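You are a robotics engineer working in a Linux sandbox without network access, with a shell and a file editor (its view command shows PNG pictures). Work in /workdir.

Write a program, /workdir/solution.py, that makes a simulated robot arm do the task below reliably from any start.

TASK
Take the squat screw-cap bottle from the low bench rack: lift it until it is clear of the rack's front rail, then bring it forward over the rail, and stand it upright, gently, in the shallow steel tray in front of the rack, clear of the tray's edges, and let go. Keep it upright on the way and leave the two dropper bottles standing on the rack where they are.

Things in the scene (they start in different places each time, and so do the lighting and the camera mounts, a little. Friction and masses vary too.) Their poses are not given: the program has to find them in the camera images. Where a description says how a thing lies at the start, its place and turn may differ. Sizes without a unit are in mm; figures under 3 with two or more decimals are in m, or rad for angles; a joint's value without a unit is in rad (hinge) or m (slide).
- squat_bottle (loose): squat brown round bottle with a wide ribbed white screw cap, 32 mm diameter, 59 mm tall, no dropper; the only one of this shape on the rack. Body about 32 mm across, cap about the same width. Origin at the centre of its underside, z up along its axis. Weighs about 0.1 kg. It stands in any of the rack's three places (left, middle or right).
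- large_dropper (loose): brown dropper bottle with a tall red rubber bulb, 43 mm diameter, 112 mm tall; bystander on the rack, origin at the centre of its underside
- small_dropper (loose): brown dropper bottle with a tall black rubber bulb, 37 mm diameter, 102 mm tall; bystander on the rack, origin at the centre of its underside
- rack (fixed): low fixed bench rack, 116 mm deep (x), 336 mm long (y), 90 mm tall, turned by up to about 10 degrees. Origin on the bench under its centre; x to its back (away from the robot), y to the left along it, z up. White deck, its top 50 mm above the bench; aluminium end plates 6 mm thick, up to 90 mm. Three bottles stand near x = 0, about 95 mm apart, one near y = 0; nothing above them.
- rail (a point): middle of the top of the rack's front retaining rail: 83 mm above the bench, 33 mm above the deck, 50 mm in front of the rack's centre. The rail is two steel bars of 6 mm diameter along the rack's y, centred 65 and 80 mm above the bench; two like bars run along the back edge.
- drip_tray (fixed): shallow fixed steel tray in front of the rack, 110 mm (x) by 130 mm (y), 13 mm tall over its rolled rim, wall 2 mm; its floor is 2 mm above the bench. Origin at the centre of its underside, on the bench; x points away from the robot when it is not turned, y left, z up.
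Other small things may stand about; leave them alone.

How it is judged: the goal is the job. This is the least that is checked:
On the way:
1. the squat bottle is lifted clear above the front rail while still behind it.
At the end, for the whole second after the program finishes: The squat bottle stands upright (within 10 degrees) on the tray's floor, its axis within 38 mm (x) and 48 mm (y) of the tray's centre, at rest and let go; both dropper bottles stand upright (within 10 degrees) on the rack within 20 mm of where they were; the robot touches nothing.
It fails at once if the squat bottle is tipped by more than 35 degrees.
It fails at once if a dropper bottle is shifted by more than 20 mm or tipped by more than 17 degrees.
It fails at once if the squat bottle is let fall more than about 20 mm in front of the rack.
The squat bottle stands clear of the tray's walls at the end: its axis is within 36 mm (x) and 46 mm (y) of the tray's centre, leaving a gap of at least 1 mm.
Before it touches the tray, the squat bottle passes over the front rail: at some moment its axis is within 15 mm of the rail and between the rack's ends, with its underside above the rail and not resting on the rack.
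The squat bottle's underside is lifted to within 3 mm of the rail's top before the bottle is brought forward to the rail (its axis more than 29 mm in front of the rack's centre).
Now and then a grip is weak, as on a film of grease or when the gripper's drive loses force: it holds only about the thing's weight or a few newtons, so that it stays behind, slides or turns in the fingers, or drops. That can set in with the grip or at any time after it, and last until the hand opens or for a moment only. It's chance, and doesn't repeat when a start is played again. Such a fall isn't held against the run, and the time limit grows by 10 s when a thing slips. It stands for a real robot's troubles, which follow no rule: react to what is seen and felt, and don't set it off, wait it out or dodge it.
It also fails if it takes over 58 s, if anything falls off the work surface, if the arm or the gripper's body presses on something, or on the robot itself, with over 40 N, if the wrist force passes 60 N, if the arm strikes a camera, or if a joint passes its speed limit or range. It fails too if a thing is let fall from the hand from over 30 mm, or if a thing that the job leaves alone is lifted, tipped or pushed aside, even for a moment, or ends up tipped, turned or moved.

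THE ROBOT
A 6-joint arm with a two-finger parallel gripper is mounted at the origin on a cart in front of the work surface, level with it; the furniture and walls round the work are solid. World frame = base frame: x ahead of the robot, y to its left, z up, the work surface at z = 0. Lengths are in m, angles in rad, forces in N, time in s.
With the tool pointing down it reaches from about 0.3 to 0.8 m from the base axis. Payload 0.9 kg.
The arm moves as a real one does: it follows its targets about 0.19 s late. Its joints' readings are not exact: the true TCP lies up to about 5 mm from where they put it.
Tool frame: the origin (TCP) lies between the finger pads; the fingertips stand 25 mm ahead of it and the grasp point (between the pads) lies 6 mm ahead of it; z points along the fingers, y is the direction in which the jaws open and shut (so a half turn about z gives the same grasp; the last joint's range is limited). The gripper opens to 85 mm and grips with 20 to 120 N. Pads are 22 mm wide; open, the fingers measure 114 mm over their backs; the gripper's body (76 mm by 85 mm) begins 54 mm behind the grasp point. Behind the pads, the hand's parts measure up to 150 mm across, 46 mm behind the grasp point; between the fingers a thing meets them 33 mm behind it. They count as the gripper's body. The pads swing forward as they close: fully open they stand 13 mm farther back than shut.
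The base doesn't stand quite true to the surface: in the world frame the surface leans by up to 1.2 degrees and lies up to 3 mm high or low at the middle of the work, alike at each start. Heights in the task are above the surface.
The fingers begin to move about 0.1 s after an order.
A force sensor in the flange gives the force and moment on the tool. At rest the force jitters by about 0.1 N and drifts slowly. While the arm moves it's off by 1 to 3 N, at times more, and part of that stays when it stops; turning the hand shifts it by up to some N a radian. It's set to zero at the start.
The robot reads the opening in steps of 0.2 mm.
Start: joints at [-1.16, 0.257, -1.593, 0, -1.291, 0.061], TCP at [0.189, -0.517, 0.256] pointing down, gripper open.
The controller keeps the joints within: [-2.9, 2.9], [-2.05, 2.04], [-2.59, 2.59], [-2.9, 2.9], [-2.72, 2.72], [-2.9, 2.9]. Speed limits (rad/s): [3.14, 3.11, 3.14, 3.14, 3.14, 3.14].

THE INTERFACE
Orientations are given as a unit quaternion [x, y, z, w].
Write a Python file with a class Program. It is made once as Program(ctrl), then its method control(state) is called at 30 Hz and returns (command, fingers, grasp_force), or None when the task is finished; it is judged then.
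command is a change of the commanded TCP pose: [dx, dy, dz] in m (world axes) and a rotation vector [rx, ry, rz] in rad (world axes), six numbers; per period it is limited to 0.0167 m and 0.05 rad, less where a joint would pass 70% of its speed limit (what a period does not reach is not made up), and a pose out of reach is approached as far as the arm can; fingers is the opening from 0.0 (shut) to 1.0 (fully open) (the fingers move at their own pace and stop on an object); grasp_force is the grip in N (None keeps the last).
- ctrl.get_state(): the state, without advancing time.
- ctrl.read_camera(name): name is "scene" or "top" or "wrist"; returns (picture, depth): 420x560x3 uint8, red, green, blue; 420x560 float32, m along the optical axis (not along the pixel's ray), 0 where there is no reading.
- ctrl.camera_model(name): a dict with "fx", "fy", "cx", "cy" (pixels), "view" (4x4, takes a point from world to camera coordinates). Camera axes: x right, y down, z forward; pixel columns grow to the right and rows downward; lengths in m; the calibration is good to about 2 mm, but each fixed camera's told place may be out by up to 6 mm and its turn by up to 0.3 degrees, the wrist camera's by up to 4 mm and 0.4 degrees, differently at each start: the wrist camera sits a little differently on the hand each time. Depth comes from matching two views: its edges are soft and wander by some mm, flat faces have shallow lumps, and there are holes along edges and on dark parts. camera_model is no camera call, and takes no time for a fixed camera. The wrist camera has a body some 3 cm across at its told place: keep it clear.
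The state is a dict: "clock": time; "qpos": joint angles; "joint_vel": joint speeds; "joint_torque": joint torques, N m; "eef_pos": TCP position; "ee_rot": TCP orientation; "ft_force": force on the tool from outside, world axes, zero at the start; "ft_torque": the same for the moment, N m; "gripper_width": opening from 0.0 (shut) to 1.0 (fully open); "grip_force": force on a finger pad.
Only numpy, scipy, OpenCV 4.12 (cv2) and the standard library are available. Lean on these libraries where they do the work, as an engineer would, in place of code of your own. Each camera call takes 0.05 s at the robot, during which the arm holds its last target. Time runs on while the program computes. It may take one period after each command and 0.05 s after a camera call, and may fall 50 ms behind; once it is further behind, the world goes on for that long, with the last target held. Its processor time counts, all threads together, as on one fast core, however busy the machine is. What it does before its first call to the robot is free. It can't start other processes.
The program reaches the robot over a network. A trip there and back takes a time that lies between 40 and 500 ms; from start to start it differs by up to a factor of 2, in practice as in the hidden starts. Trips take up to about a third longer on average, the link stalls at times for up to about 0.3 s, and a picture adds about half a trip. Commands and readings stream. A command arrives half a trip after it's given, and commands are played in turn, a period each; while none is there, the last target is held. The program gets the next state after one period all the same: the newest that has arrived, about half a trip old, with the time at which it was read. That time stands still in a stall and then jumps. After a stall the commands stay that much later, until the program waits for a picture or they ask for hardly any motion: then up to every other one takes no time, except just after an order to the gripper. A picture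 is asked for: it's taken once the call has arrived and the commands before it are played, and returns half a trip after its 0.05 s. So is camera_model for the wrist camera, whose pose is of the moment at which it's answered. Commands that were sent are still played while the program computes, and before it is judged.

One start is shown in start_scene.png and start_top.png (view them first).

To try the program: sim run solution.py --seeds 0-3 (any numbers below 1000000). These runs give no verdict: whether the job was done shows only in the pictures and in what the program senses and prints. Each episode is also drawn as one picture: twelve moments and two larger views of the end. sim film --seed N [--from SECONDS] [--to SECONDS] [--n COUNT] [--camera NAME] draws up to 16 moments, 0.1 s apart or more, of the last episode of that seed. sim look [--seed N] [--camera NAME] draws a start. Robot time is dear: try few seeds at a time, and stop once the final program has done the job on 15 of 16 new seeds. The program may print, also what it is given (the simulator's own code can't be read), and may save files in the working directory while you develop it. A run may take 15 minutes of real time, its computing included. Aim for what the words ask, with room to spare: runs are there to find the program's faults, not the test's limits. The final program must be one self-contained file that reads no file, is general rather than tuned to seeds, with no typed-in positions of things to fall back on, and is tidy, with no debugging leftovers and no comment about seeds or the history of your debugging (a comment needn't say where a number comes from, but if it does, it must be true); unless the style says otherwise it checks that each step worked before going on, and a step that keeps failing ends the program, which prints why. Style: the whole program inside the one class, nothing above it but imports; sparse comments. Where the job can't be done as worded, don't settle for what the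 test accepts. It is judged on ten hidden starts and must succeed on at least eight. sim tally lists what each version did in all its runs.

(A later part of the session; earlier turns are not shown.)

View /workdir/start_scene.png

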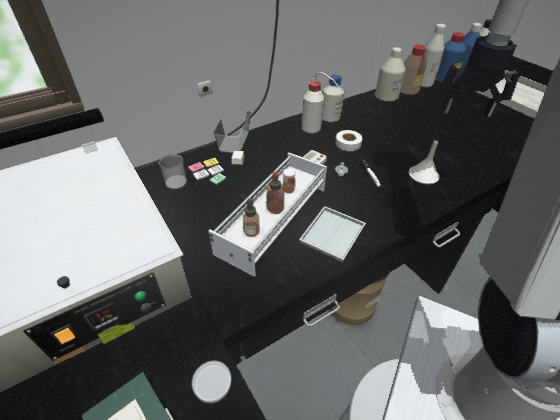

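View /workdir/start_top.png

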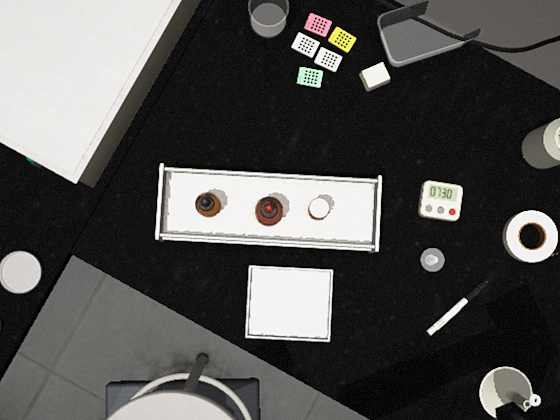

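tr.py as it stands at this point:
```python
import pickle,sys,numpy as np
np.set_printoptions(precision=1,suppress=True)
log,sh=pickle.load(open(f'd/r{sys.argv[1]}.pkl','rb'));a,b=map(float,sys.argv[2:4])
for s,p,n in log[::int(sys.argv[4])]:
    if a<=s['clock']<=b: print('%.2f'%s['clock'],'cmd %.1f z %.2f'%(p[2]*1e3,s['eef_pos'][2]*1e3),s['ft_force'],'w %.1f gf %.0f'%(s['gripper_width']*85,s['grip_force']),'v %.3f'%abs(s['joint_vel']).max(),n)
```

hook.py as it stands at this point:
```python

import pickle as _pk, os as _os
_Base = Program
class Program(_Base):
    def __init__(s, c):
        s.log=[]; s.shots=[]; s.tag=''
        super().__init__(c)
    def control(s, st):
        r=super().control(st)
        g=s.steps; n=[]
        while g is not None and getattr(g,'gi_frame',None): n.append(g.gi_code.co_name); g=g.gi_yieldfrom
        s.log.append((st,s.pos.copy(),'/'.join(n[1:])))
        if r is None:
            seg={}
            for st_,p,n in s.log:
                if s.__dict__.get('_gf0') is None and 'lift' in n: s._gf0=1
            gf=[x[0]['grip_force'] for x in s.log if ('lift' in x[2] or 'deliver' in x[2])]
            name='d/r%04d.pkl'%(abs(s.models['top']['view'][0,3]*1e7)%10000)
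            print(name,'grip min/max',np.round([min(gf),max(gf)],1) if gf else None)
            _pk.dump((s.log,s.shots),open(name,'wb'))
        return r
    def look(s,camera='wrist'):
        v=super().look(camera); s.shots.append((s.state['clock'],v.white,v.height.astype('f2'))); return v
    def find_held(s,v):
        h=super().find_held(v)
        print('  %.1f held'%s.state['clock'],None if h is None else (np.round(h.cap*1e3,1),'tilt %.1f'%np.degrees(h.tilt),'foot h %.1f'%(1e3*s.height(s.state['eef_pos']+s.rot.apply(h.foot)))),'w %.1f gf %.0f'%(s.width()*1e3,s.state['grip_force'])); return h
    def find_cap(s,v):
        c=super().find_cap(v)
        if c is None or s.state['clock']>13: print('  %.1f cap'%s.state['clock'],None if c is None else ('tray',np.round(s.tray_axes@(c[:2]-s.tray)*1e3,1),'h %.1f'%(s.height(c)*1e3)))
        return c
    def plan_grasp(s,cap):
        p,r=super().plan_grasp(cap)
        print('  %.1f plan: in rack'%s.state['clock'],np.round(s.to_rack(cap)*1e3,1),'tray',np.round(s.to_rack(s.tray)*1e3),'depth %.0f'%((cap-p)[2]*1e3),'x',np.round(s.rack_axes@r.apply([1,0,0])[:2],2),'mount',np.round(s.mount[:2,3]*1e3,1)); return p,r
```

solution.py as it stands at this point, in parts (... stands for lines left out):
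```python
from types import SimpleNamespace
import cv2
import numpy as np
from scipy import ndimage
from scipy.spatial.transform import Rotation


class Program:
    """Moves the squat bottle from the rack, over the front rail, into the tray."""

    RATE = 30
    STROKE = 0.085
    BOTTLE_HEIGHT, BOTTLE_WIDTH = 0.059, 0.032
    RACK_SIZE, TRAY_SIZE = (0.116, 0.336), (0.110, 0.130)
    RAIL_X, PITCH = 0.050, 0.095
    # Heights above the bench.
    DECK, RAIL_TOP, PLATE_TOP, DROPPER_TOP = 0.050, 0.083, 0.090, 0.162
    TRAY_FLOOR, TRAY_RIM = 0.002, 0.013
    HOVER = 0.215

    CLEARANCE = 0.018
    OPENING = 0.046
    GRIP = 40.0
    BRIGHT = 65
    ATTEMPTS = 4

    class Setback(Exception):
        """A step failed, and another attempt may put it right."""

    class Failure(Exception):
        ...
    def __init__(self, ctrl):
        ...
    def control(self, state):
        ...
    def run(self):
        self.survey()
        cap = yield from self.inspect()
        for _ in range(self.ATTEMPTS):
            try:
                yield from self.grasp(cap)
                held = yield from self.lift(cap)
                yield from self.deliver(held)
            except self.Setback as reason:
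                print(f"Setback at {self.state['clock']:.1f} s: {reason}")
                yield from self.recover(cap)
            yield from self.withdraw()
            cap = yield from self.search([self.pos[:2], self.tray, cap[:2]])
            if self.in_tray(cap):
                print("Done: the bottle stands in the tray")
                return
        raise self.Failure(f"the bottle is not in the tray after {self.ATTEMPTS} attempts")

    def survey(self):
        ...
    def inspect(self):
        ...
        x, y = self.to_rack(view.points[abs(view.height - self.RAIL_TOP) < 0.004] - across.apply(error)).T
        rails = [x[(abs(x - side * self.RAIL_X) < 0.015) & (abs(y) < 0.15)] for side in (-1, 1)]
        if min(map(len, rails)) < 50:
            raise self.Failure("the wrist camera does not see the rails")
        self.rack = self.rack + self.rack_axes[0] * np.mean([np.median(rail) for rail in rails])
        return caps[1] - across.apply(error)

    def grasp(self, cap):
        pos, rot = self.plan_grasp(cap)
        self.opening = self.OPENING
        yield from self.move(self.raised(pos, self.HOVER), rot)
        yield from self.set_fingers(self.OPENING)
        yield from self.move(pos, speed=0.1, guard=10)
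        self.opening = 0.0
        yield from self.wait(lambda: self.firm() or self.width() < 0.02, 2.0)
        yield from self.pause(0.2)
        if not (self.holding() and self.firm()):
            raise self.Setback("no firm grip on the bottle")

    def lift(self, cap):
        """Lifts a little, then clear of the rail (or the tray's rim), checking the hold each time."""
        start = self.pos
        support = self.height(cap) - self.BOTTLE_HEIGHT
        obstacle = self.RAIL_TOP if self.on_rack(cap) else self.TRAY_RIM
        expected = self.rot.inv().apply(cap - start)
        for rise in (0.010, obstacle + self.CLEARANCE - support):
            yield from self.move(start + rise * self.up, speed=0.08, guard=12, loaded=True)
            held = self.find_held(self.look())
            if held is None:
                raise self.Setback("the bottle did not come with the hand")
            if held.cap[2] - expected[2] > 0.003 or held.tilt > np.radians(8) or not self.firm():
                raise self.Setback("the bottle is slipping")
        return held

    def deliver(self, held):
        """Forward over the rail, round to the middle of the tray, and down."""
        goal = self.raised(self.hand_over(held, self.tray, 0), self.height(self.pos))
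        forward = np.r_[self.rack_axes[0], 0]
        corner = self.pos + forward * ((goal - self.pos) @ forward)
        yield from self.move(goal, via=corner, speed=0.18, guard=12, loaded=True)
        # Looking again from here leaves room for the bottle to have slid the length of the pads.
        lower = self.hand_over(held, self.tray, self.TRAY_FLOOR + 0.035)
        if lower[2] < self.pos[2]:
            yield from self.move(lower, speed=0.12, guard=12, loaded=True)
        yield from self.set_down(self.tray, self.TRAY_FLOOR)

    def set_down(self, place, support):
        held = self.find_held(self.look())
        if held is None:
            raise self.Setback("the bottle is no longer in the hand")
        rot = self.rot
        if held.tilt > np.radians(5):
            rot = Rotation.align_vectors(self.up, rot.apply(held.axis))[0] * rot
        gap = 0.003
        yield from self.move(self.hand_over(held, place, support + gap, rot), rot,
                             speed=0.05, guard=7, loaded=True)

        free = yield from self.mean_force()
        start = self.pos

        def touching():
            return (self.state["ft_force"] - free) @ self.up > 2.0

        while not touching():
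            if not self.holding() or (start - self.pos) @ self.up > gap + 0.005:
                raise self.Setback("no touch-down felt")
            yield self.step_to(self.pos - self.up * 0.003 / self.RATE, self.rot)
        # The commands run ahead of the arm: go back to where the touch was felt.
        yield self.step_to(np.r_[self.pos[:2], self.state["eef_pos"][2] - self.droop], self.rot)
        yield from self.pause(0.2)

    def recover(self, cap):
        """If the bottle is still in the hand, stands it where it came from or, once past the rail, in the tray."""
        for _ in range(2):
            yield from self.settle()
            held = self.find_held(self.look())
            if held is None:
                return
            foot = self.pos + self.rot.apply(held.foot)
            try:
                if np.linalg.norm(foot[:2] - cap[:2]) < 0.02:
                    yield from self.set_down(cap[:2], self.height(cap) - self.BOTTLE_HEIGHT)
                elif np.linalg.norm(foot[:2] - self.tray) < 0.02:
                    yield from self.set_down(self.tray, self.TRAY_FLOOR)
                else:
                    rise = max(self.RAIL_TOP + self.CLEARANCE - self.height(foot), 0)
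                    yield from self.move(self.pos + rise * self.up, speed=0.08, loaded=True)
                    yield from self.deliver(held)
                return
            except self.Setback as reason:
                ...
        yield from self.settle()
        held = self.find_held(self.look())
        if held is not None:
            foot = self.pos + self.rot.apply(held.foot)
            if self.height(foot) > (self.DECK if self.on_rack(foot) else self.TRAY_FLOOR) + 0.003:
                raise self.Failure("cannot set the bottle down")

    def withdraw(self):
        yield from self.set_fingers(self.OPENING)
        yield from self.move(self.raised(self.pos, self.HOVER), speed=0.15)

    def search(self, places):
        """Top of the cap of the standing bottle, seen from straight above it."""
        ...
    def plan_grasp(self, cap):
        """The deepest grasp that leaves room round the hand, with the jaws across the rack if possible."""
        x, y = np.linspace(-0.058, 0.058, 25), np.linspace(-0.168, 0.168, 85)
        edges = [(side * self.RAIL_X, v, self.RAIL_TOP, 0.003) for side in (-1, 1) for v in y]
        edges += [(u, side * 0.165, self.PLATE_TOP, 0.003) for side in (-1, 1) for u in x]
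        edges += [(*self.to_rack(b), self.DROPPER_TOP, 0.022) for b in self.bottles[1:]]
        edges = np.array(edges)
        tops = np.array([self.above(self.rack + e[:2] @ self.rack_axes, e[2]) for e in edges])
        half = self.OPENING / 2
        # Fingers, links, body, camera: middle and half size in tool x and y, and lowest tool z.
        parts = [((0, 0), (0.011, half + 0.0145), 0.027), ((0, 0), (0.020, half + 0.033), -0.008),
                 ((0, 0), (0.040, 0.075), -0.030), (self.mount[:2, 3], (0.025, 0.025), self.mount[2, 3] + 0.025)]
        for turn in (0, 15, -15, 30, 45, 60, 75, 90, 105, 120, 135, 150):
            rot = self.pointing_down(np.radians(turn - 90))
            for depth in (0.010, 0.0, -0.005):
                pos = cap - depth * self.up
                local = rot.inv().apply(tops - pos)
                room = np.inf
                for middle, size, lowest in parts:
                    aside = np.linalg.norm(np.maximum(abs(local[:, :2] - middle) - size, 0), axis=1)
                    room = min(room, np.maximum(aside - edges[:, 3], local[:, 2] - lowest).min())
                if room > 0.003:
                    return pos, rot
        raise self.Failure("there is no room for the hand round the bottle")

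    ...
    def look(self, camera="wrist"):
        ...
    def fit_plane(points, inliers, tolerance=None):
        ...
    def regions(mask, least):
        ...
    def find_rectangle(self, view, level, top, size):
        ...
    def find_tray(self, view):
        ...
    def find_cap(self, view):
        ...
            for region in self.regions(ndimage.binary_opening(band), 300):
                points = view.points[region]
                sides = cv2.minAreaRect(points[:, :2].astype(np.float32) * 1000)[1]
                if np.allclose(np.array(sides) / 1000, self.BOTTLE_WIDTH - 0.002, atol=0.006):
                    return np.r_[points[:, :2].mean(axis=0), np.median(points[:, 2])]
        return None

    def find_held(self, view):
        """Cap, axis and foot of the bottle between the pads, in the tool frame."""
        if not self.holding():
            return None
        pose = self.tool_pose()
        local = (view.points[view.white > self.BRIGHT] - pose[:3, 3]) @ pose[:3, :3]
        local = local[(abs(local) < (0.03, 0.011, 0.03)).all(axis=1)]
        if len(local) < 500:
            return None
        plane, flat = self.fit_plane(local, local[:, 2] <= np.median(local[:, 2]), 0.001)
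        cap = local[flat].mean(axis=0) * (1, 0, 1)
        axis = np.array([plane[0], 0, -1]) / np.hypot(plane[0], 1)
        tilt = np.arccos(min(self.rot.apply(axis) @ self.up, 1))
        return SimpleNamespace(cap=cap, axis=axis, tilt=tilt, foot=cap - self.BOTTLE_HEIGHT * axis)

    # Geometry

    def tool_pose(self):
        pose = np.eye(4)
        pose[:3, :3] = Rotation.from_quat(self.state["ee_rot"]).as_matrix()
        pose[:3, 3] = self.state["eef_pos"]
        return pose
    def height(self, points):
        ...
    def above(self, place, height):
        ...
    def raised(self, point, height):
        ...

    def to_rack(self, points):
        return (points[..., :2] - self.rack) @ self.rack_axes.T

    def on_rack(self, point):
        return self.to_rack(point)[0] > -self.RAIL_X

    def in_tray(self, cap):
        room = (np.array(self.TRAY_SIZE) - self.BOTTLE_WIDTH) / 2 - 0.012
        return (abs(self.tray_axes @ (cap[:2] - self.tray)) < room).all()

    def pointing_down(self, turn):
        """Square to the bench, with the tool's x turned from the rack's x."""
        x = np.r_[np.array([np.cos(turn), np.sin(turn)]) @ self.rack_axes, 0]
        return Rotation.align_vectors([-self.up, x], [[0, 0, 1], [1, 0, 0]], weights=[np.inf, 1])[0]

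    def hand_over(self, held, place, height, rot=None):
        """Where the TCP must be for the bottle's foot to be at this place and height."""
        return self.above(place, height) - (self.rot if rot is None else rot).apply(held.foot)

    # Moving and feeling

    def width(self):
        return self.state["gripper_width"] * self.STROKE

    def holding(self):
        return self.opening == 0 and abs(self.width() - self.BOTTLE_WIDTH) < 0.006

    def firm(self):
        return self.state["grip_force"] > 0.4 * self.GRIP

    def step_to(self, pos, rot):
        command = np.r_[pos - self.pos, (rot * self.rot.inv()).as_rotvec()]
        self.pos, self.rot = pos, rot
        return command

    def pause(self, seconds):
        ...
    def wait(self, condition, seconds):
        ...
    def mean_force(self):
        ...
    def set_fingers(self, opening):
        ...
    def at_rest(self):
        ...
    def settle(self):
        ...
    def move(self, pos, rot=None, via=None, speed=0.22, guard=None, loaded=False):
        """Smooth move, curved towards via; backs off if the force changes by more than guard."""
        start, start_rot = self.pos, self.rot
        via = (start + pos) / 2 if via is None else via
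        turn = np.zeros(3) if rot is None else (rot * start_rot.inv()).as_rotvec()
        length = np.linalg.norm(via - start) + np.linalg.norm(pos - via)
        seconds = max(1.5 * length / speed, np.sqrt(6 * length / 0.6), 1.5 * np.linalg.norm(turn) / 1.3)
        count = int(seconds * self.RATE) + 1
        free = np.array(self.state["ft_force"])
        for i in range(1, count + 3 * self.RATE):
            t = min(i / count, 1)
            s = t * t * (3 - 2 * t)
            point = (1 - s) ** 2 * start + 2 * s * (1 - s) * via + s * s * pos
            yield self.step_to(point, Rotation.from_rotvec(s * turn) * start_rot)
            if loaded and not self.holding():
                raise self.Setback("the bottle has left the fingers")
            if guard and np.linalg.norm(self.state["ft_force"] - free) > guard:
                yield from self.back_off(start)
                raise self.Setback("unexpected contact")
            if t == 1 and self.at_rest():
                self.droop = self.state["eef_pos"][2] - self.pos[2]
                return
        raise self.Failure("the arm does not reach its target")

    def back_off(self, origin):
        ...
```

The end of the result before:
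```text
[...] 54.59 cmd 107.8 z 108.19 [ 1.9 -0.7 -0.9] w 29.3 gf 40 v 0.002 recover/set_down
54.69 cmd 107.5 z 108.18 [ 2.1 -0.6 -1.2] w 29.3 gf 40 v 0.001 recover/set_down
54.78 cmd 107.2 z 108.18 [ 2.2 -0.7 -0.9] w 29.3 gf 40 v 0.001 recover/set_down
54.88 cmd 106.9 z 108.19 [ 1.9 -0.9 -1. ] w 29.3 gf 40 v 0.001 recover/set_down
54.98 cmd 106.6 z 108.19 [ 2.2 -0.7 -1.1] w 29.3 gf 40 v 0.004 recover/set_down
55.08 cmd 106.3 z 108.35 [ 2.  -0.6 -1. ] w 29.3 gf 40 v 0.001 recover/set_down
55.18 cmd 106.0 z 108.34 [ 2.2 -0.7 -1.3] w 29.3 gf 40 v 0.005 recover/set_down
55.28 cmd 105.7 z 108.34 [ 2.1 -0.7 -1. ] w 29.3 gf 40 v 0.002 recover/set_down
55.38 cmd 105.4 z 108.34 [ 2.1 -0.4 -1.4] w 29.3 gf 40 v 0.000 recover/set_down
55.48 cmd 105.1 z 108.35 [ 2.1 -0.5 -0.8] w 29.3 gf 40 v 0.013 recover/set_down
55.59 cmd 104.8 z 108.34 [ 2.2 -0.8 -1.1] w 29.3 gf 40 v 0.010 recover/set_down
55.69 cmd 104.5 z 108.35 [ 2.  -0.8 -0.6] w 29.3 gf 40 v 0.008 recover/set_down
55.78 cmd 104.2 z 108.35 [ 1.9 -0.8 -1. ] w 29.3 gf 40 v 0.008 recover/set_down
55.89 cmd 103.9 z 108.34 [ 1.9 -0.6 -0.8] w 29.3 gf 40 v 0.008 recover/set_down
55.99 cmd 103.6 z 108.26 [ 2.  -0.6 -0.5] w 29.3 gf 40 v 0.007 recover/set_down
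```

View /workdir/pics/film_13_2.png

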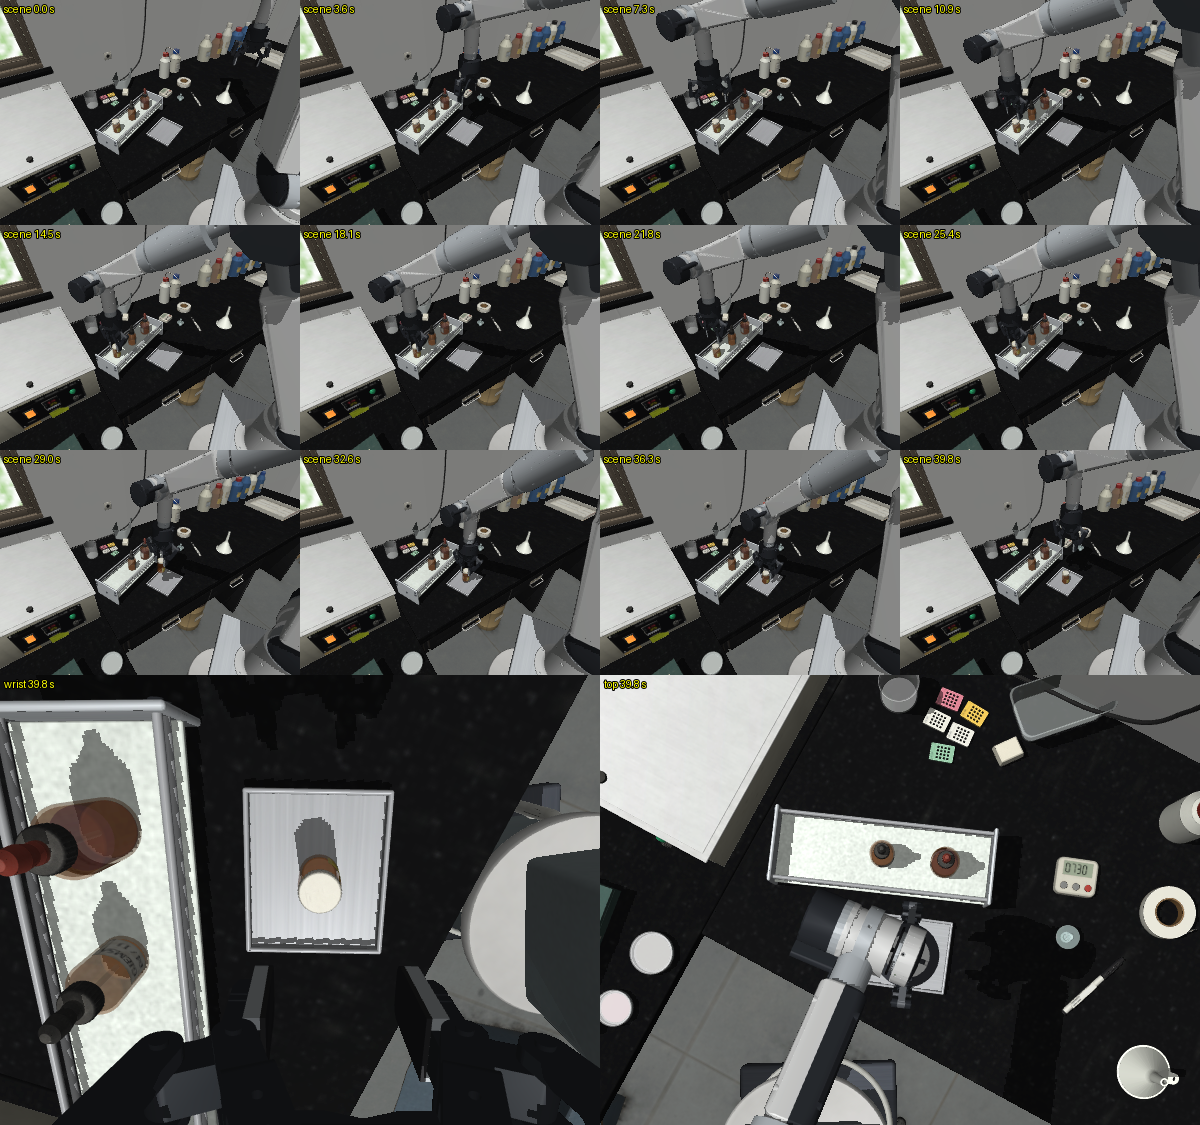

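```bash
cd /workdir; cat > ed.py <<'E'
s=open('solution.py').read()
a=s.index('    def grasp(self, cap):'); b=s.index('    def withdraw(self):')
s=s[:a]+'''    def grasp(self, cap):
        pos, rot = self.plan_grasp(cap)
        self.seat = rot.inv().apply(cap - pos)[2]
        self.opening = self.OPENING
        yield from self.move(self.raised(pos, self.HOVER), rot)
        yield from self.set_fingers(self.OPENING)
        yield from self.move(pos, speed=0.12, guard=10)
        self.opening = 0.0
        yield from self.wait(lambda: self.width() < self.BOTTLE_WIDTH + 0.002, 2.0)
        yield from self.wait(self.firm, 0.5)
        if not (self.holding() and self.firm()):
            raise self.Setback("no firm grip on the bottle")

    def lift(self, cap):
        """Lifts a little, then clear of the rail (or the tray's rim), checking the hold each time."""
        start = self.pos
        support = self.height(cap) - self.BOTTLE_HEIGHT
        obstacle = self.RAIL_TOP if self.on_rack(cap) else self.TRAY_RIM
        # The closing pads press the bottle down, so a force guard would misread the lift-off.
        for rise, guard in ((0.010, None), (obstacle + self.CLEARANCE - support, 12)):
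            yield from self.move(start + rise * self.up, speed=0.08, guard=guard, loaded=True)
            if self.slipping(self.check_hold()):
                raise self.Setback("the bottle is slipping")

    def deliver(self):
        """Forward over the rail, round to the middle of the tray, and down."""
        goal = self.above(self.tray, self.height(self.pos))
        forward = np.r_[self.rack_axes[0], 0]
        corner = self.pos + forward * ((goal - self.pos) @ forward)
        yield from self.move(goal, via=corner, speed=0.2, guard=12, loaded=True)
        yield from self.set_down(self.tray, self.TRAY_FLOOR)

    def set_down(self, place, support):
        # Down to here neither a bottle that has slid nor the fingers over a fallen one can strike anything.
        safe = support + self.BOTTLE_HEIGHT + self.FINGERTIP + 0.006
        if self.height(self.pos) > safe + 0.002:
            yield from self.move(self.above(place, safe), speed=0.12, guard=12, loaded=True)
        held = self.check_hold()
        if held.height < support + 0.0005:
            return
        rot = self.rot
        if held.tilt > np.radians(5):
            rot = Rotation.align_vectors(self.up, rot.apply(held.axis))[0] * rot
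        goal = self.above(place, support + 0.001) - rot.apply(held.foot)
        yield from self.move(goal, rot, speed=0.04, guard=7, loaded=True)

        free = yield from self.mean_force()
        while (self.state["ft_force"] - free) @ self.up < 1.5:
            if (goal - self.pos) @ self.up > 0.004 or not self.holding():
                # A weak grip slides without passing on much force.
                yield from self.settle()
                if self.check_hold().height > support + 0.001:
                    raise self.Setback("no touch-down")
                return
            yield self.step_to(self.pos - self.up * 0.0012 / self.RATE, self.rot)

    def recover(self, cap):
        """If the bottle is still in the hand, stands it where it came from or, once under way, in the tray."""
        for _ in range(2):
            yield from self.settle()
            if not self.holding():
                return
            try:
                if np.linalg.norm(self.pos[:2] - cap[:2]) < 0.02:
                    yield from self.set_down(cap[:2], self.support(cap))
                elif np.linalg.norm(self.pos[:2] - self.tray) < 0.02:
                    yield from self.set_down(self.tray, self.TRAY_FLOOR)
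                else:
                    rise = max(self.RAIL_TOP + self.CLEARANCE - self.check_hold().height, 0)
                    yield from self.move(self.pos + rise * self.up, speed=0.08, loaded=True)
                    yield from self.deliver()
                return
            except self.Setback as reason:
                print(f"Setback at {self.state['clock']:.1f} s: {reason}")
        if self.holding():
            raise self.Failure("cannot set the bottle down")

'''+s[b:]
s=s.replace('''                held = yield from self.lift(cap)
                yield from self.deliver(held)''','''                yield from self.lift(cap)
                yield from self.deliver()''')
s=s.replace('''        support = self.height(cap) - self.BOTTLE_HEIGHT
        obstacle''','''        obstacle''').replace("self.CLEARANCE - support, 12","self.CLEARANCE - self.support(cap), 12")
a=s.index('    def find_held(self'); b=s.index('    # Geometry')
s=s[:a]+'''    def check_hold(self):
        """The bottle between the pads: cap, axis and foot in the tool frame, its tilt and its foot's height."""
        view = self.look()
        pose = self.tool_pose()
        local = (view.points[view.white > self.BRIGHT] - pose[:3, 3]) @ pose[:3, :3]
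        local = local[(abs(local) < (0.03, 0.011, 0.03)).all(axis=1)]
        if not self.holding() or len(local) < 500:
            raise self.Setback("the bottle is not in the hand")
        plane, flat = self.fit_plane(local, local[:, 2] <= np.median(local[:, 2]), 0.001)
        cap = local[flat].mean(axis=0) * (1, 0, 1)
        axis = np.array([plane[0], 0, -1]) / np.hypot(plane[0], 1)
        foot = cap - self.BOTTLE_HEIGHT * axis
        return SimpleNamespace(cap=cap, axis=axis, foot=foot,
                               tilt=np.arccos(min(self.rot.apply(axis) @ self.up, 1)),
                               height=self.height(pose[:3, 3] + pose[:3, :3] @ foot))

'''+s[b:]
a=s.index('    def hand_over('); b=s.index('    # Moving and feeling')
s=s[:a]+s[b:]
s=s.replace('''    def in_tray(''','''    def support(self, cap):
        return self.height(cap) - self.BOTTLE_HEIGHT

    def in_tray(''')
s=s.replace('''    def step_to(''','''    def slipping(self, held):
        return held.cap[2] - self.seat > 0.003 or held.tilt > np.radians(8) or not self.firm()

    def step_to(''')
s=s.replace('''                self.droop = self.state["eef_pos"][2] - self.pos[2]
''','')
s=s.replace("STROKE = 0.085","STROKE, FINGERTIP = 0.085, 0.025").replace("OPENING = 0.046","OPENING = 0.042").replace("GRIP = 40.0","GRIP = 25.0")
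s=s.replace("half + 0.0145), 0.027)","half + 0.0145), self.FINGERTIP)")
open('solution.py','w').write(s)
h=open('hook.py').read()
h=h.replace("def find_held(s,v)","def check_hold(s)").replace("find_held(v)","check_hold()")
h=h.replace("print(name,'grip","fz=[x[0]['ft_force'][2] for x in s.log if 'set_down' in x[2] or 'set_fingers' in x[2] and 'withdraw' in x[2]]\n            print(name,'set-down Fz %.1f'%(max(fz)-np.median(fz)) if fz else '','grip")
open('hook.py','w').write(h)
E
python3 ed.py; cat solution.py hook.py > dev.py; sim run dev.py --seeds 0-7
```

```text
seed 0: ran (30.97 s, 0.1 s of it while the program computed)
  peaks (forces smoothed over 0.04 s; joint_speed as a share of its limit): {'wrist_N': 7.78, 'joint_speed': 0.39}
  printed:
      9.7 plan: in rack [ 0.4 94. ] tray [-144.  -59.] depth 10 x [-0. -1.] mount [ 76. -13.]
      14.7 held (array([ 0.2,  0. , -9.2]), 'tilt 0.6', 'foot h 59.0') w 30.0 gf 25
      16.6 held (array([ 0.3,  0. , -9.2]), 'tilt 0.9', 'foot h 100.7') w 30.0 gf 25
      21.4 held (array([ 0.2,  0. , -9.2]), 'tilt 0.6', 'foot h 42.6') w 30.0 gf 25
      29.4 cap ('tray', array([-0.3, -0.2]), 'h 60.4')
    Done: the bottle stands in the tray
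    d/r6269.pkl set-down Fz 8.6 grip min/max [24.6 24.9]
seed 1: ran (32.67 s, 0.05 s of it while the program computed)
  peaks (forces smoothed over 0.04 s; joint_speed as a share of its limit): {'wrist_N': 10.22, 'joint_speed': 0.39}
  printed:
      10.5 plan: in rack [-0.4  1.2] tray [-149.  -64.] depth 10 x [ 0. -1.] mount [ 75.4 -10.1]
      16.0 held (array([ 0.6, -0. , -9.5]), 'tilt 0.9', 'foot h 59.5') w 29.5 gf 25
      18.2 held (array([ 0.7, -0. , -9.5]), 'tilt 0.9', 'foot h 100.8') w 29.5 gf 25
      22.8 held (array([ 0.6, -0. , -9.5]), 'tilt 0.9', 'foot h 43.0') w 29.5 gf 25
      31.1 cap ('tray', array([-0.2,  0.9]), 'h 60.6')
    Done: the bottle stands in the tray
    d/r6098.pkl set-down Fz 11.1 grip min/max [24.5 25. ]
seed 2: ran (29.08 s, 0.05 s of it while the program computed)
  peaks (forces smoothed over 0.04 s; joint_speed as a share of its limit): {'wrist_N': 8.38, 'joint_speed': 0.39}
  printed:
      9.0 plan: in rack [ 6.4 99.9] tray [-143.  -49.] depth 10 x [-0. -1.] mount [ 76.6 -13.6]
      13.6 held (array([-0.1, -0. , -9.2]), 'tilt 0.3', 'foot h 58.9') w 29.7 gf 25
      15.4 held (array([-0. , -0. , -9.2]), 'tilt 0.2', 'foot h 100.5') w 29.7 gf 25
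      20.1 held (array([-0.1, -0. , -9.3]), 'tilt 0.2', 'foot h 44.1') w 29.7 gf 25
      27.7 cap ('tray', array([-0.2, -0.2]), 'h 60.4')
    Done: the bottle stands in the tray
    d/r3739.pkl set-down Fz 8.1 grip min/max [24.3 25. ]
seed 3: ran (27.98 s, 0.05 s of it while the program computed)
  peaks (forces smoothed over 0.04 s; joint_speed as a share of its limit): {'wrist_N': 8.25, 'joint_speed': 0.39}
  printed:
      8.9 plan: in rack [ -0.1 -89.4] tray [-144.  -20.] depth 10 x [-0. -1.] mount [ 73.3 -12.5]
      13.5 held (array([ 0.2,  0. , -9.4]), 'tilt 0.1', 'foot h 59.1') w 30.2 gf 25
      15.3 held (array([ 0.1,  0. , -9.4]), 'tilt 0.2', 'foot h 100.7') w 30.2 gf 25
      19.2 held (array([ 0.2,  0. , -9.5]), 'tilt 0.2', 'foot h 43.8') w 30.2 gf 25
      26.6 cap ('tray', array([-0.8,  0.8]), 'h 60.6')
    Done: the bottle stands in the tray
    d/r0856.pkl set-down Fz 8.8 grip min/max [24.5 24.9]
seed 4: ran (28.78 s, 0.05 s of it while the program computed)
  peaks (forces smoothed over 0.04 s; joint_speed as a share of its limit): {'wrist_N': 9.92, 'joint_speed': 0.38}
  printed:
      9.0 plan: in rack [ 1.3 -2.1] tray [-140.  -72.] depth 10 x [-0. -1.] mount [ 72.8 -11.9]
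      13.7 held (array([ 0.1,  0. , -8.6]), 'tilt 1.9', 'foot h 58.4') w 30.4 gf 25
      15.5 held (array([-0.1,  0. , -8.6]), 'tilt 1.7', 'foot h 100.3') w 30.4 gf 25
      19.6 held (array([ 0.1,  0. , -8.6]), 'tilt 1.8', 'foot h 42.8') w 30.4 gf 25
      27.3 cap ('tray', array([-1. , -1.7]), 'h 60.1')
    Done: the bottle stands in the tray
    d/r1291.pkl set-down Fz 8.8 grip min/max [24.2 24.9]
seed 5: ran (33.48 s, 0.06 s of it while the program computed)
  peaks (forces smoothed over 0.04 s; joint_speed as a share of its limit): {'wrist_N': 8.04, 'joint_speed': 0.39}
  printed:
      11.0 plan: in rack [-1.5 99.8] tray [-145.  -20.] depth 10 x [-0. -1.] mount [ 70.9 -13.6]
      16.4 held (array([ 0.3,  0. , -9.7]), 'tilt 0.2', 'foot h 59.6') w 29.5 gf 28
      18.6 held (array([ 0.3,  0. , -9.6]), 'tilt 0.3', 'foot h 101.0') w 29.5 gf 28
      23.5 held (array([ 0.2, -0. , -9.7]), 'tilt 0.0', 'foot h 44.1') w 29.5 gf 28
      32.0 cap ('tray', array([-0.1,  0.2]), 'h 60.4')
    Done: the bottle stands in the tray
    d/r8533.pkl set-down Fz 4.9 grip min/max [24.6 28.3]
seed 6: ran (30.77 s, 0.11 s of it while the program computed)
  peaks (forces smoothed over 0.04 s; joint_speed as a share of its limit): {'wrist_N': 8.79, 'joint_speed': 0.39}
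  printed:
      10.0 plan: in rack [-4.9 65. ] tray [-149.   -3.] depth 10 x [-0. -1.] mount [ 74.2 -13.3]
      15.4 held (array([-0.1,  0. , -9.9]), 'tilt 2.0', 'foot h 59.8') w 30.0 gf 25
      17.4 held (array([-0.1,  0. , -9.9]), 'tilt 1.9', 'foot h 101.0') w 30.0 gf 25
      21.8 held (array([  0.,   0., -10.]), 'tilt 2.1', 'foot h 43.5') w 30.0 gf 25
      29.3 cap ('tray', array([-1.2, -1.7]), 'h 60.7')
    Done: the bottle stands in the tray
    d/r8325.pkl set-down Fz 9.4 grip min/max [21.4 25. ]
seed 7: ran (29.27 s, 0.2 s of it while the program computed)
  peaks (forces smoothed over 0.04 s; joint_speed as a share of its limit): {'wrist_N': 7.71, 'joint_speed': 0.39}
  printed:
      9.3 plan: in rack [   0.8 -111. ] tray [-145.    8.] depth 10 x [ 0. -1.] mount [ 74.2 -12. ]
      14.0 held (array([ 0.4, -0. , -9.7]), 'tilt 1.0', 'foot h 59.3') w 29.5 gf 25
      15.9 held (array([ 0.4, -0. , -9.7]), 'tilt 0.9', 'foot h 101.0') w 29.5 gf 25
      20.3 held (array([ 0.6, -0. , -9.8]), 'tilt 1.1', 'foot h 45.1') w 29.5 gf 25
      27.8 cap ('tray', array([-1. , -1.2]), 'h 60.5')
    Done: the bottle stands in the tray
    d/r0643.pkl set-down Fz 9.0 grip min/max [24.5 25.2]
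seed 0 drawn, picture: /workdir/pics/film_21_0.png
seed 1 drawn, picture: /workdir/pics/film_21_1.png
seed 2 drawn, picture: /workdir/pics/film_21_2.png
seed 3 drawn, picture: /workdir/pics/film_21_3.png
seed 4 drawn, picture: /workdir/pics/film_21_4.png
seed 5 drawn, picture: /workdir/pics/film_21_5.png
seed 6 drawn, picture: /workdir/pics/film_21_6.png
seed 7 drawn, picture: /workdir/pics/film_21_7.png
8 run
```

View /workdir/pics/film_21_6.png

```bash
cd /workdir; python3 tr.py 6098 24 29 3; python3 tr.py 8325 12.5 15 2;  python3 - <<'E'
import pickle,cv2,numpy as np
r=[]
for n in ('8325','0643','1291'):
    log,sh=pickle.load(open(f'/workdir/d/r{n}.pkl','rb'))
    r.append(np.hstack([sh[i][1] for i in (0,2,3,4)]))
cv2.imwrite('/workdir/d/c.png',np.vstack(r))
E
```

View /workdir/d/c.png

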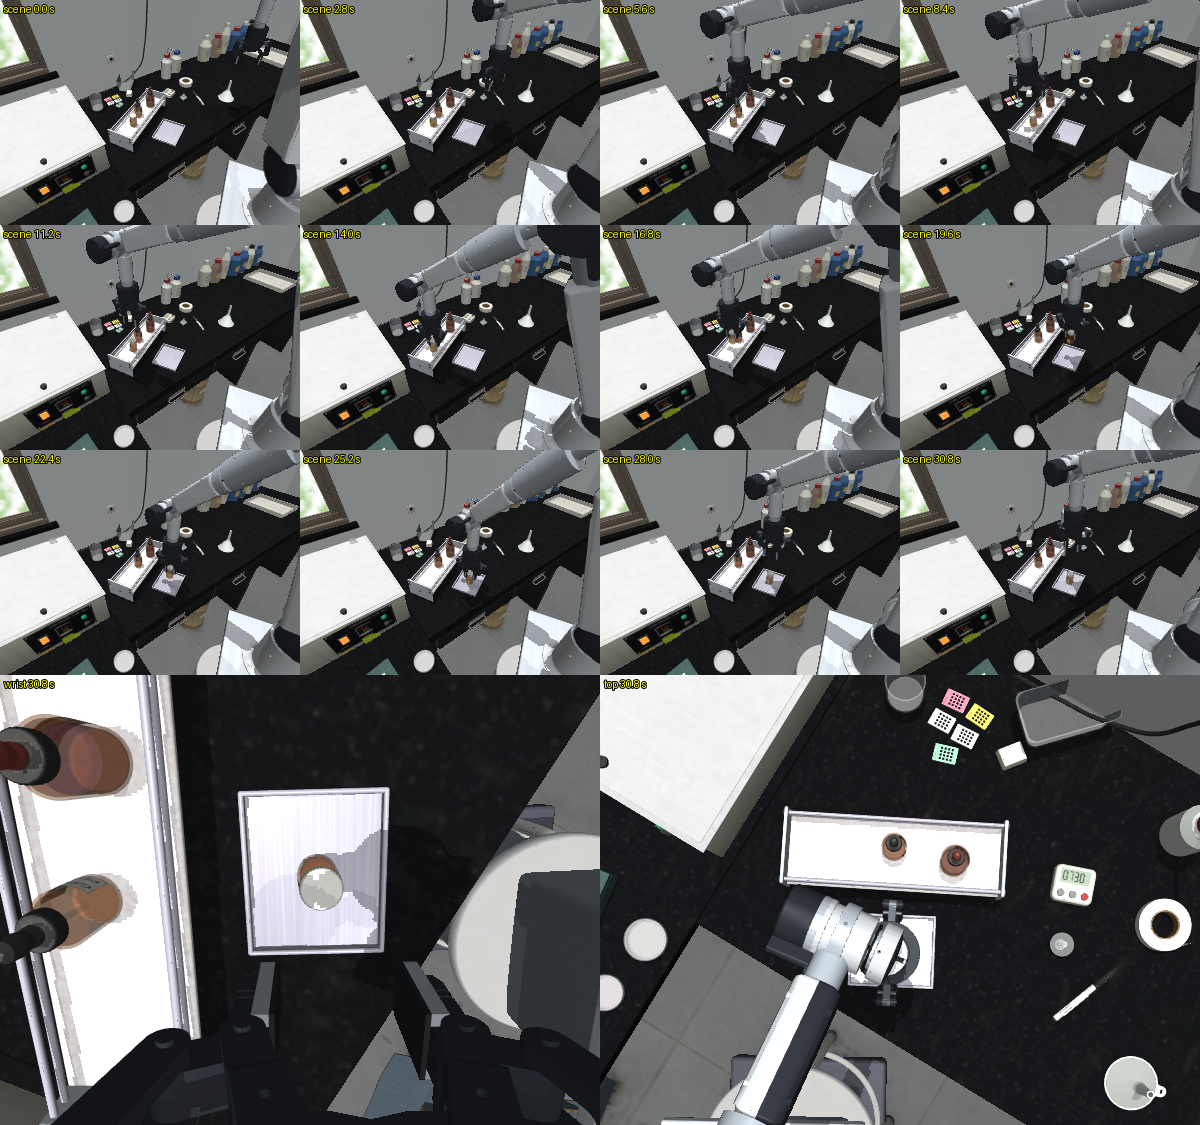

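```text
24.16 cmd 55.0 z 76.55 [-0.8 -0.3 -0.4] w 29.5 gf 25 v 0.083 deliver/set_down/move
24.26 cmd 54.1 z 72.69 [-0.3 -0.2 -0.4] w 29.5 gf 25 v 0.082 deliver/set_down/move
24.33 cmd 54.1 z 69.83 [-0.3 -0.7 -0.7] w 29.5 gf 25 v 0.082 deliver/set_down/move
24.46 cmd 54.1 z 65.31 [-0.4 -0.4 -0.6] w 29.5 gf 25 v 0.073 deliver/set_down/move
24.55 cmd 54.1 z 62.31 [-0.1 -0.2 -1.2] w 29.5 gf 25 v 0.064 deliver/set_down/move
24.63 cmd 54.1 z 59.92 [-0.3 -0.1 -1. ] w 29.5 gf 25 v 0.054 deliver/set_down/move
24.75 cmd 54.1 z 57.26 [-0.1  0.2 -1.3] w 29.5 gf 25 v 0.039 deliver/set_down/move
24.86 cmd 54.1 z 55.69 [-0.3 -0.5 -0.5] w 29.5 gf 25 v 0.020 deliver/set_down/move
24.95 cmd 54.1 z 55.09 [-0.4 -0.2 -0.8] w 29.5 gf 25 v 0.011 deliver/set_down/mean_force
25.02 cmd 54.1 z 54.91 [-0.2 -0.4 -0.8] w 29.5 gf 25 v 0.006 deliver/set_down/mean_force
25.14 cmd 54.0 z 54.79 [-0.2 -0.3 -0.7] w 29.5 gf 25 v 0.002 deliver/set_down
25.23 cmd 53.8 z 54.74 [-0.5 -0.4 -0.8] w 29.5 gf 25 v 0.001 deliver/set_down
25.33 cmd 53.7 z 54.70 [-0.  -0.2 -0.6] w 29.5 gf 25 v 0.001 deliver/set_down
25.46 cmd 53.6 z 54.66 [-0.3 -0.3 -0.8] w 29.5 gf 25 v 0.001 deliver/set_down
25.54 cmd 53.5 z 54.66 [-0.3 -0.4 -0.8] w 29.5 gf 25 v 0.001 deliver/set_down
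25.65 cmd 53.4 z 54.61 [-0.1 -0.1 -0.8] w 29.5 gf 25 v 0.001 deliver/set_down
25.75 cmd 53.2 z 54.53 [-0.2 -0.  -0.8] w 29.5 gf 25 v 0.001 deliver/set_down
25.82 cmd 53.1 z 54.45 [-0.2 -0.4 -0.6] w 29.5 gf 25 v 0.002 deliver/set_down
25.94 cmd 53.0 z 54.33 [-0.2 -0.1 -0.4] w 29.5 gf 25 v 0.003 deliver/set_down
26.03 cmd 52.9 z 54.23 [-0.4 -0.2 -0.4] w 29.5 gf 25 v 0.003 deliver/set_down
26.12 cmd 52.8 z 54.12 [-0.1  0.  -0.8] w 29.5 gf 25 v 0.002 deliver/set_down
26.24 cmd 52.6 z 53.96 [ 0.  -0.2 -0.9] w 29.5 gf 25 v 0.002 deliver/set_down
26.36 cmd 52.5 z 53.82 [-0.1 -0.  -1.1] w 29.5 gf 25 v 0.003 deliver/set_down
26.45 cmd 52.4 z 53.74 [-0.4 -0.3 -0.8] w 29.5 gf 25 v 0.002 deliver/set_down
26.49 cmd 52.3 z 53.69 [-0.2 -0.3 -1. ] w 29.5 gf 25 v 0.002 deliver/set_down
26.59 cmd 52.2 z 53.56 [-0.4 -0.  -0.8] w 29.5 gf 25 v 0.002 deliver/set_down
26.75 cmd 52.0 z 53.37 [-0.3 -0.4 -0.9] w 29.5 gf 25 v 0.002 deliver/set_down
26.80 cmd 51.9 z 53.31 [-0.5 -0.5 -0.6] w 29.5 gf 25 v 0.003 deliver/set_down
26.88 cmd 51.8 z 53.21 [-0.5 -0.2 -0.5] w 29.5 gf 25 v 0.002 deliver/set_down
27.04 cmd 51.7 z 52.99 [-0.3 -0.3 -0.8] w 29.5 gf 25 v 0.003 deliver/set_down
27.15 cmd 51.6 z 52.92 [-0.5 -0.4  0.3] w 29.5 gf 25 v 0.002 deliver/set_down
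27.24 cmd 51.4 z 52.92 [-0.4 -0.1  0.4] w 29.5 gf 25 v 0.001 deliver/set_down
27.34 cmd 51.4 z 52.90 [-0.4  0.   1. ] w 29.5 gf 25 v 0.003 withdraw/set_fingers/wait
27.43 cmd 51.4 z 52.86 [-1.1 -0.4  4.7] w 29.5 gf 25 v 0.001 withdraw/set_fingers/wait
27.54 cmd 51.4 z 52.84 [-1.2 -0.1  6.8] w 29.5 gf 25 v 0.001 withdraw/set_fingers/wait
27.65 cmd 51.4 z 52.82 [-2.  -0.3  7.8] w 29.5 gf 26 v 0.001 withdraw/set_fingers/wait
27.71 cmd 51.4 z 52.81 [-2.  -0.3  8.9] w 29.5 gf 26 v 0.001 withdraw/set_fingers/wait
27.80 cmd 51.4 z 52.80 [-2.4 -0.2  9.6] w 29.5 gf 26 v 0.001 withdraw/set_fingers/wait
27.96 cmd 51.6 z 52.10 [-0.3 -0.1  0.7] w 41.1 gf 0 v 0.013 withdraw/move
28.04 cmd 54.4 z 51.74 [-0.3 -0.2  0.3] w 41.9 gf 0 v 0.004 withdraw/move
28.14 cmd 60.2 z 51.68 [-0.2 -0.6  0.4] w 41.9 gf 0 v 0.001 withdraw/move
28.23 cmd 68.5 z 51.68 [-0.2 -0.3  0.3] w 41.9 gf 0 v 0.001 withdraw/move
28.35 cmd 79.1 z 51.67 [-0.2 -0.2  0.4] w 41.9 gf 0 v 0.001 withdraw/move
28.46 cmd 91.3 z 51.68 [-0.3 -0.4  0.2] w 41.9 gf 0 v 0.000 withdraw/move
28.52 cmd 104.8 z 51.68 [-0.2 -0.6  0.5] w 41.9 gf 0 v 0.000 withdraw/move
28.60 cmd 119.2 z 51.68 [-0.2 -0.5  0.6] w 41.9 gf 0 v 0.001 withdraw/move
28.72 cmd 134.0 z 52.83 [-0.3 -0.5 -0.1] w 41.9 gf 0 v 0.097 withdraw/move
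28.81 cmd 148.8 z 57.13 [ 0.1 -0.3 -0.7] w 41.9 gf 0 v 0.145 withdraw/move
28.93 cmd 163.1 z 68.21 [-0.5 -0.3 -0.4] w 41.9 gf 0 v 0.199 withdraw/move
12.52 cmd 104.2 z 125.90 [ 1.1 -0.7 -0.1] w 41.9 gf 0 v 0.168 grasp/move
12.58 cmd 104.2 z 120.84 [ 0.8 -1.1  0. ] w 41.9 gf 0 v 0.109 grasp/move
12.64 cmd 104.2 z 117.82 [ 1.  -1.2  0.4] w 41.9 gf 0 v 0.101 grasp/move
12.72 cmd 104.2 z 114.55 [ 0.4 -0.2  0.4] w 41.9 gf 0 v 0.098 grasp/move
12.78 cmd 104.2 z 111.59 [ 0.5 -0.8  0.6] w 41.9 gf 0 v 0.085 grasp/move
12.84 cmd 104.2 z 109.19 [ 0.1 -0.3 -0.1] w 41.9 gf 0 v 0.067 grasp/move
12.91 cmd 104.2 z 107.16 [ 0.6 -0.4  0.1] w 41.9 gf 0 v 0.041 grasp/move
12.97 cmd 104.2 z 106.01 [ 1.  -0.6  0.5] w 41.9 gf 0 v 0.023 grasp/move
13.04 cmd 104.2 z 105.51 [ 0.6 -0.7 -0.1] w 41.9 gf 0 v 0.013 grasp/move
13.10 cmd 104.2 z 105.31 [ 0.9 -0.8  0.4] w 41.9 gf 0 v 0.011 grasp/wait
13.18 cmd 104.2 z 105.14 [ 0.8 -0.7  0.4] w 41.9 gf 0 v 0.003 grasp/wait
13.22 cmd 104.2 z 105.10 [ 1.  -0.3  0.5] w 41.9 gf 0 v 0.002 grasp/wait
13.28 cmd 104.2 z 105.01 [ 0.8 -0.7  0.4] w 41.9 gf 0 v 0.001 grasp/wait
13.38 cmd 104.2 z 104.92 [ 0.8 -0.7  0.1] w 41.9 gf 0 v 0.000 grasp/wait
13.44 cmd 104.2 z 104.86 [ 0.7 -0.5  0.3] w 41.9 gf 0 v 0.002 grasp/wait
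13.50 cmd 104.2 z 104.84 [ 0.6 -0.7  0.4] w 41.9 gf 0 v 0.001 grasp/wait
13.57 cmd 104.2 z 104.82 [ 0.9 -0.4  0.1] w 34.9 gf 0 v 0.001 grasp/wait
13.63 cmd 105.3 z 104.94 [ 0.9 -0.6 10.3] w 30.0 gf 25 v 0.002 lift/move
13.69 cmd 107.7 z 104.95 [ 0.6 -0.7  8.9] w 30.0 gf 24 v 0.001 lift/move
13.74 cmd 110.7 z 104.95 [ 0.7 -0.7  9.1] w 30.0 gf 24 v 0.000 lift/move
13.80 cmd 113.2 z 104.95 [ 0.6 -0.8  9.1] w 30.0 gf 24 v 0.001 lift/move
13.93 cmd 114.2 z 104.95 [ 0.4 -1.   9. ] w 30.0 gf 24 v 0.001 lift/move
13.97 cmd 114.2 z 104.95 [ 0.6 -0.8  9. ] w 30.0 gf 24 v 0.001 lift/move
14.05 cmd 114.2 z 104.95 [ 0.7 -0.7  9. ] w 30.0 gf 24 v 0.001 lift/move
14.11 cmd 114.2 z 104.95 [ 0.6 -0.7  9.1] w 30.0 gf 24 v 0.001 lift/move
14.17 cmd 114.2 z 104.95 [ 0.7 -0.8  9.4] w 30.0 gf 24 v 0.001 lift/move
14.23 cmd 114.2 z 104.98 [ 2.3 -1.1  5.6] w 30.0 gf 24 v 0.033 lift/move
14.28 cmd 114.2 z 105.12 [ 0.9 -1.1 -0.7] w 30.0 gf 25 v 0.100 lift/move
14.32 cmd 114.2 z 105.76 [ 0.6  0.  -1. ] w 30.0 gf 25 v 0.082 lift/move
14.39 cmd 114.2 z 107.41 [ 0.5 -0.5 -1. ] w 30.0 gf 25 v 0.051 lift/move
14.53 cmd 114.2 z 111.60 [ 0.5 -0.4 -0.6] w 30.0 gf 25 v 0.026 lift/move
14.57 cmd 114.2 z 112.55 [ 0.3 -0.8 -1. ] w 30.0 gf 25 v 0.017 lift/move
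14.59 cmd 114.2 z 112.80 [ 0.8 -0.3 -0.8] w 30.0 gf 25 v 0.014 lift/move
14.59 cmd 114.2 z 112.80 [ 0.8 -0.3 -0.8] w 30.0 gf 25 v 0.014 lift/move
14.59 cmd 114.2 z 112.80 [ 0.8 -0.3 -0.8] w 30.0 gf 25 v 0.014 lift/move
14.85 cmd 114.4 z 114.28 [ 0.4 -0.5 -1. ] w 30.0 gf 25 v 0.003 lift/move
```

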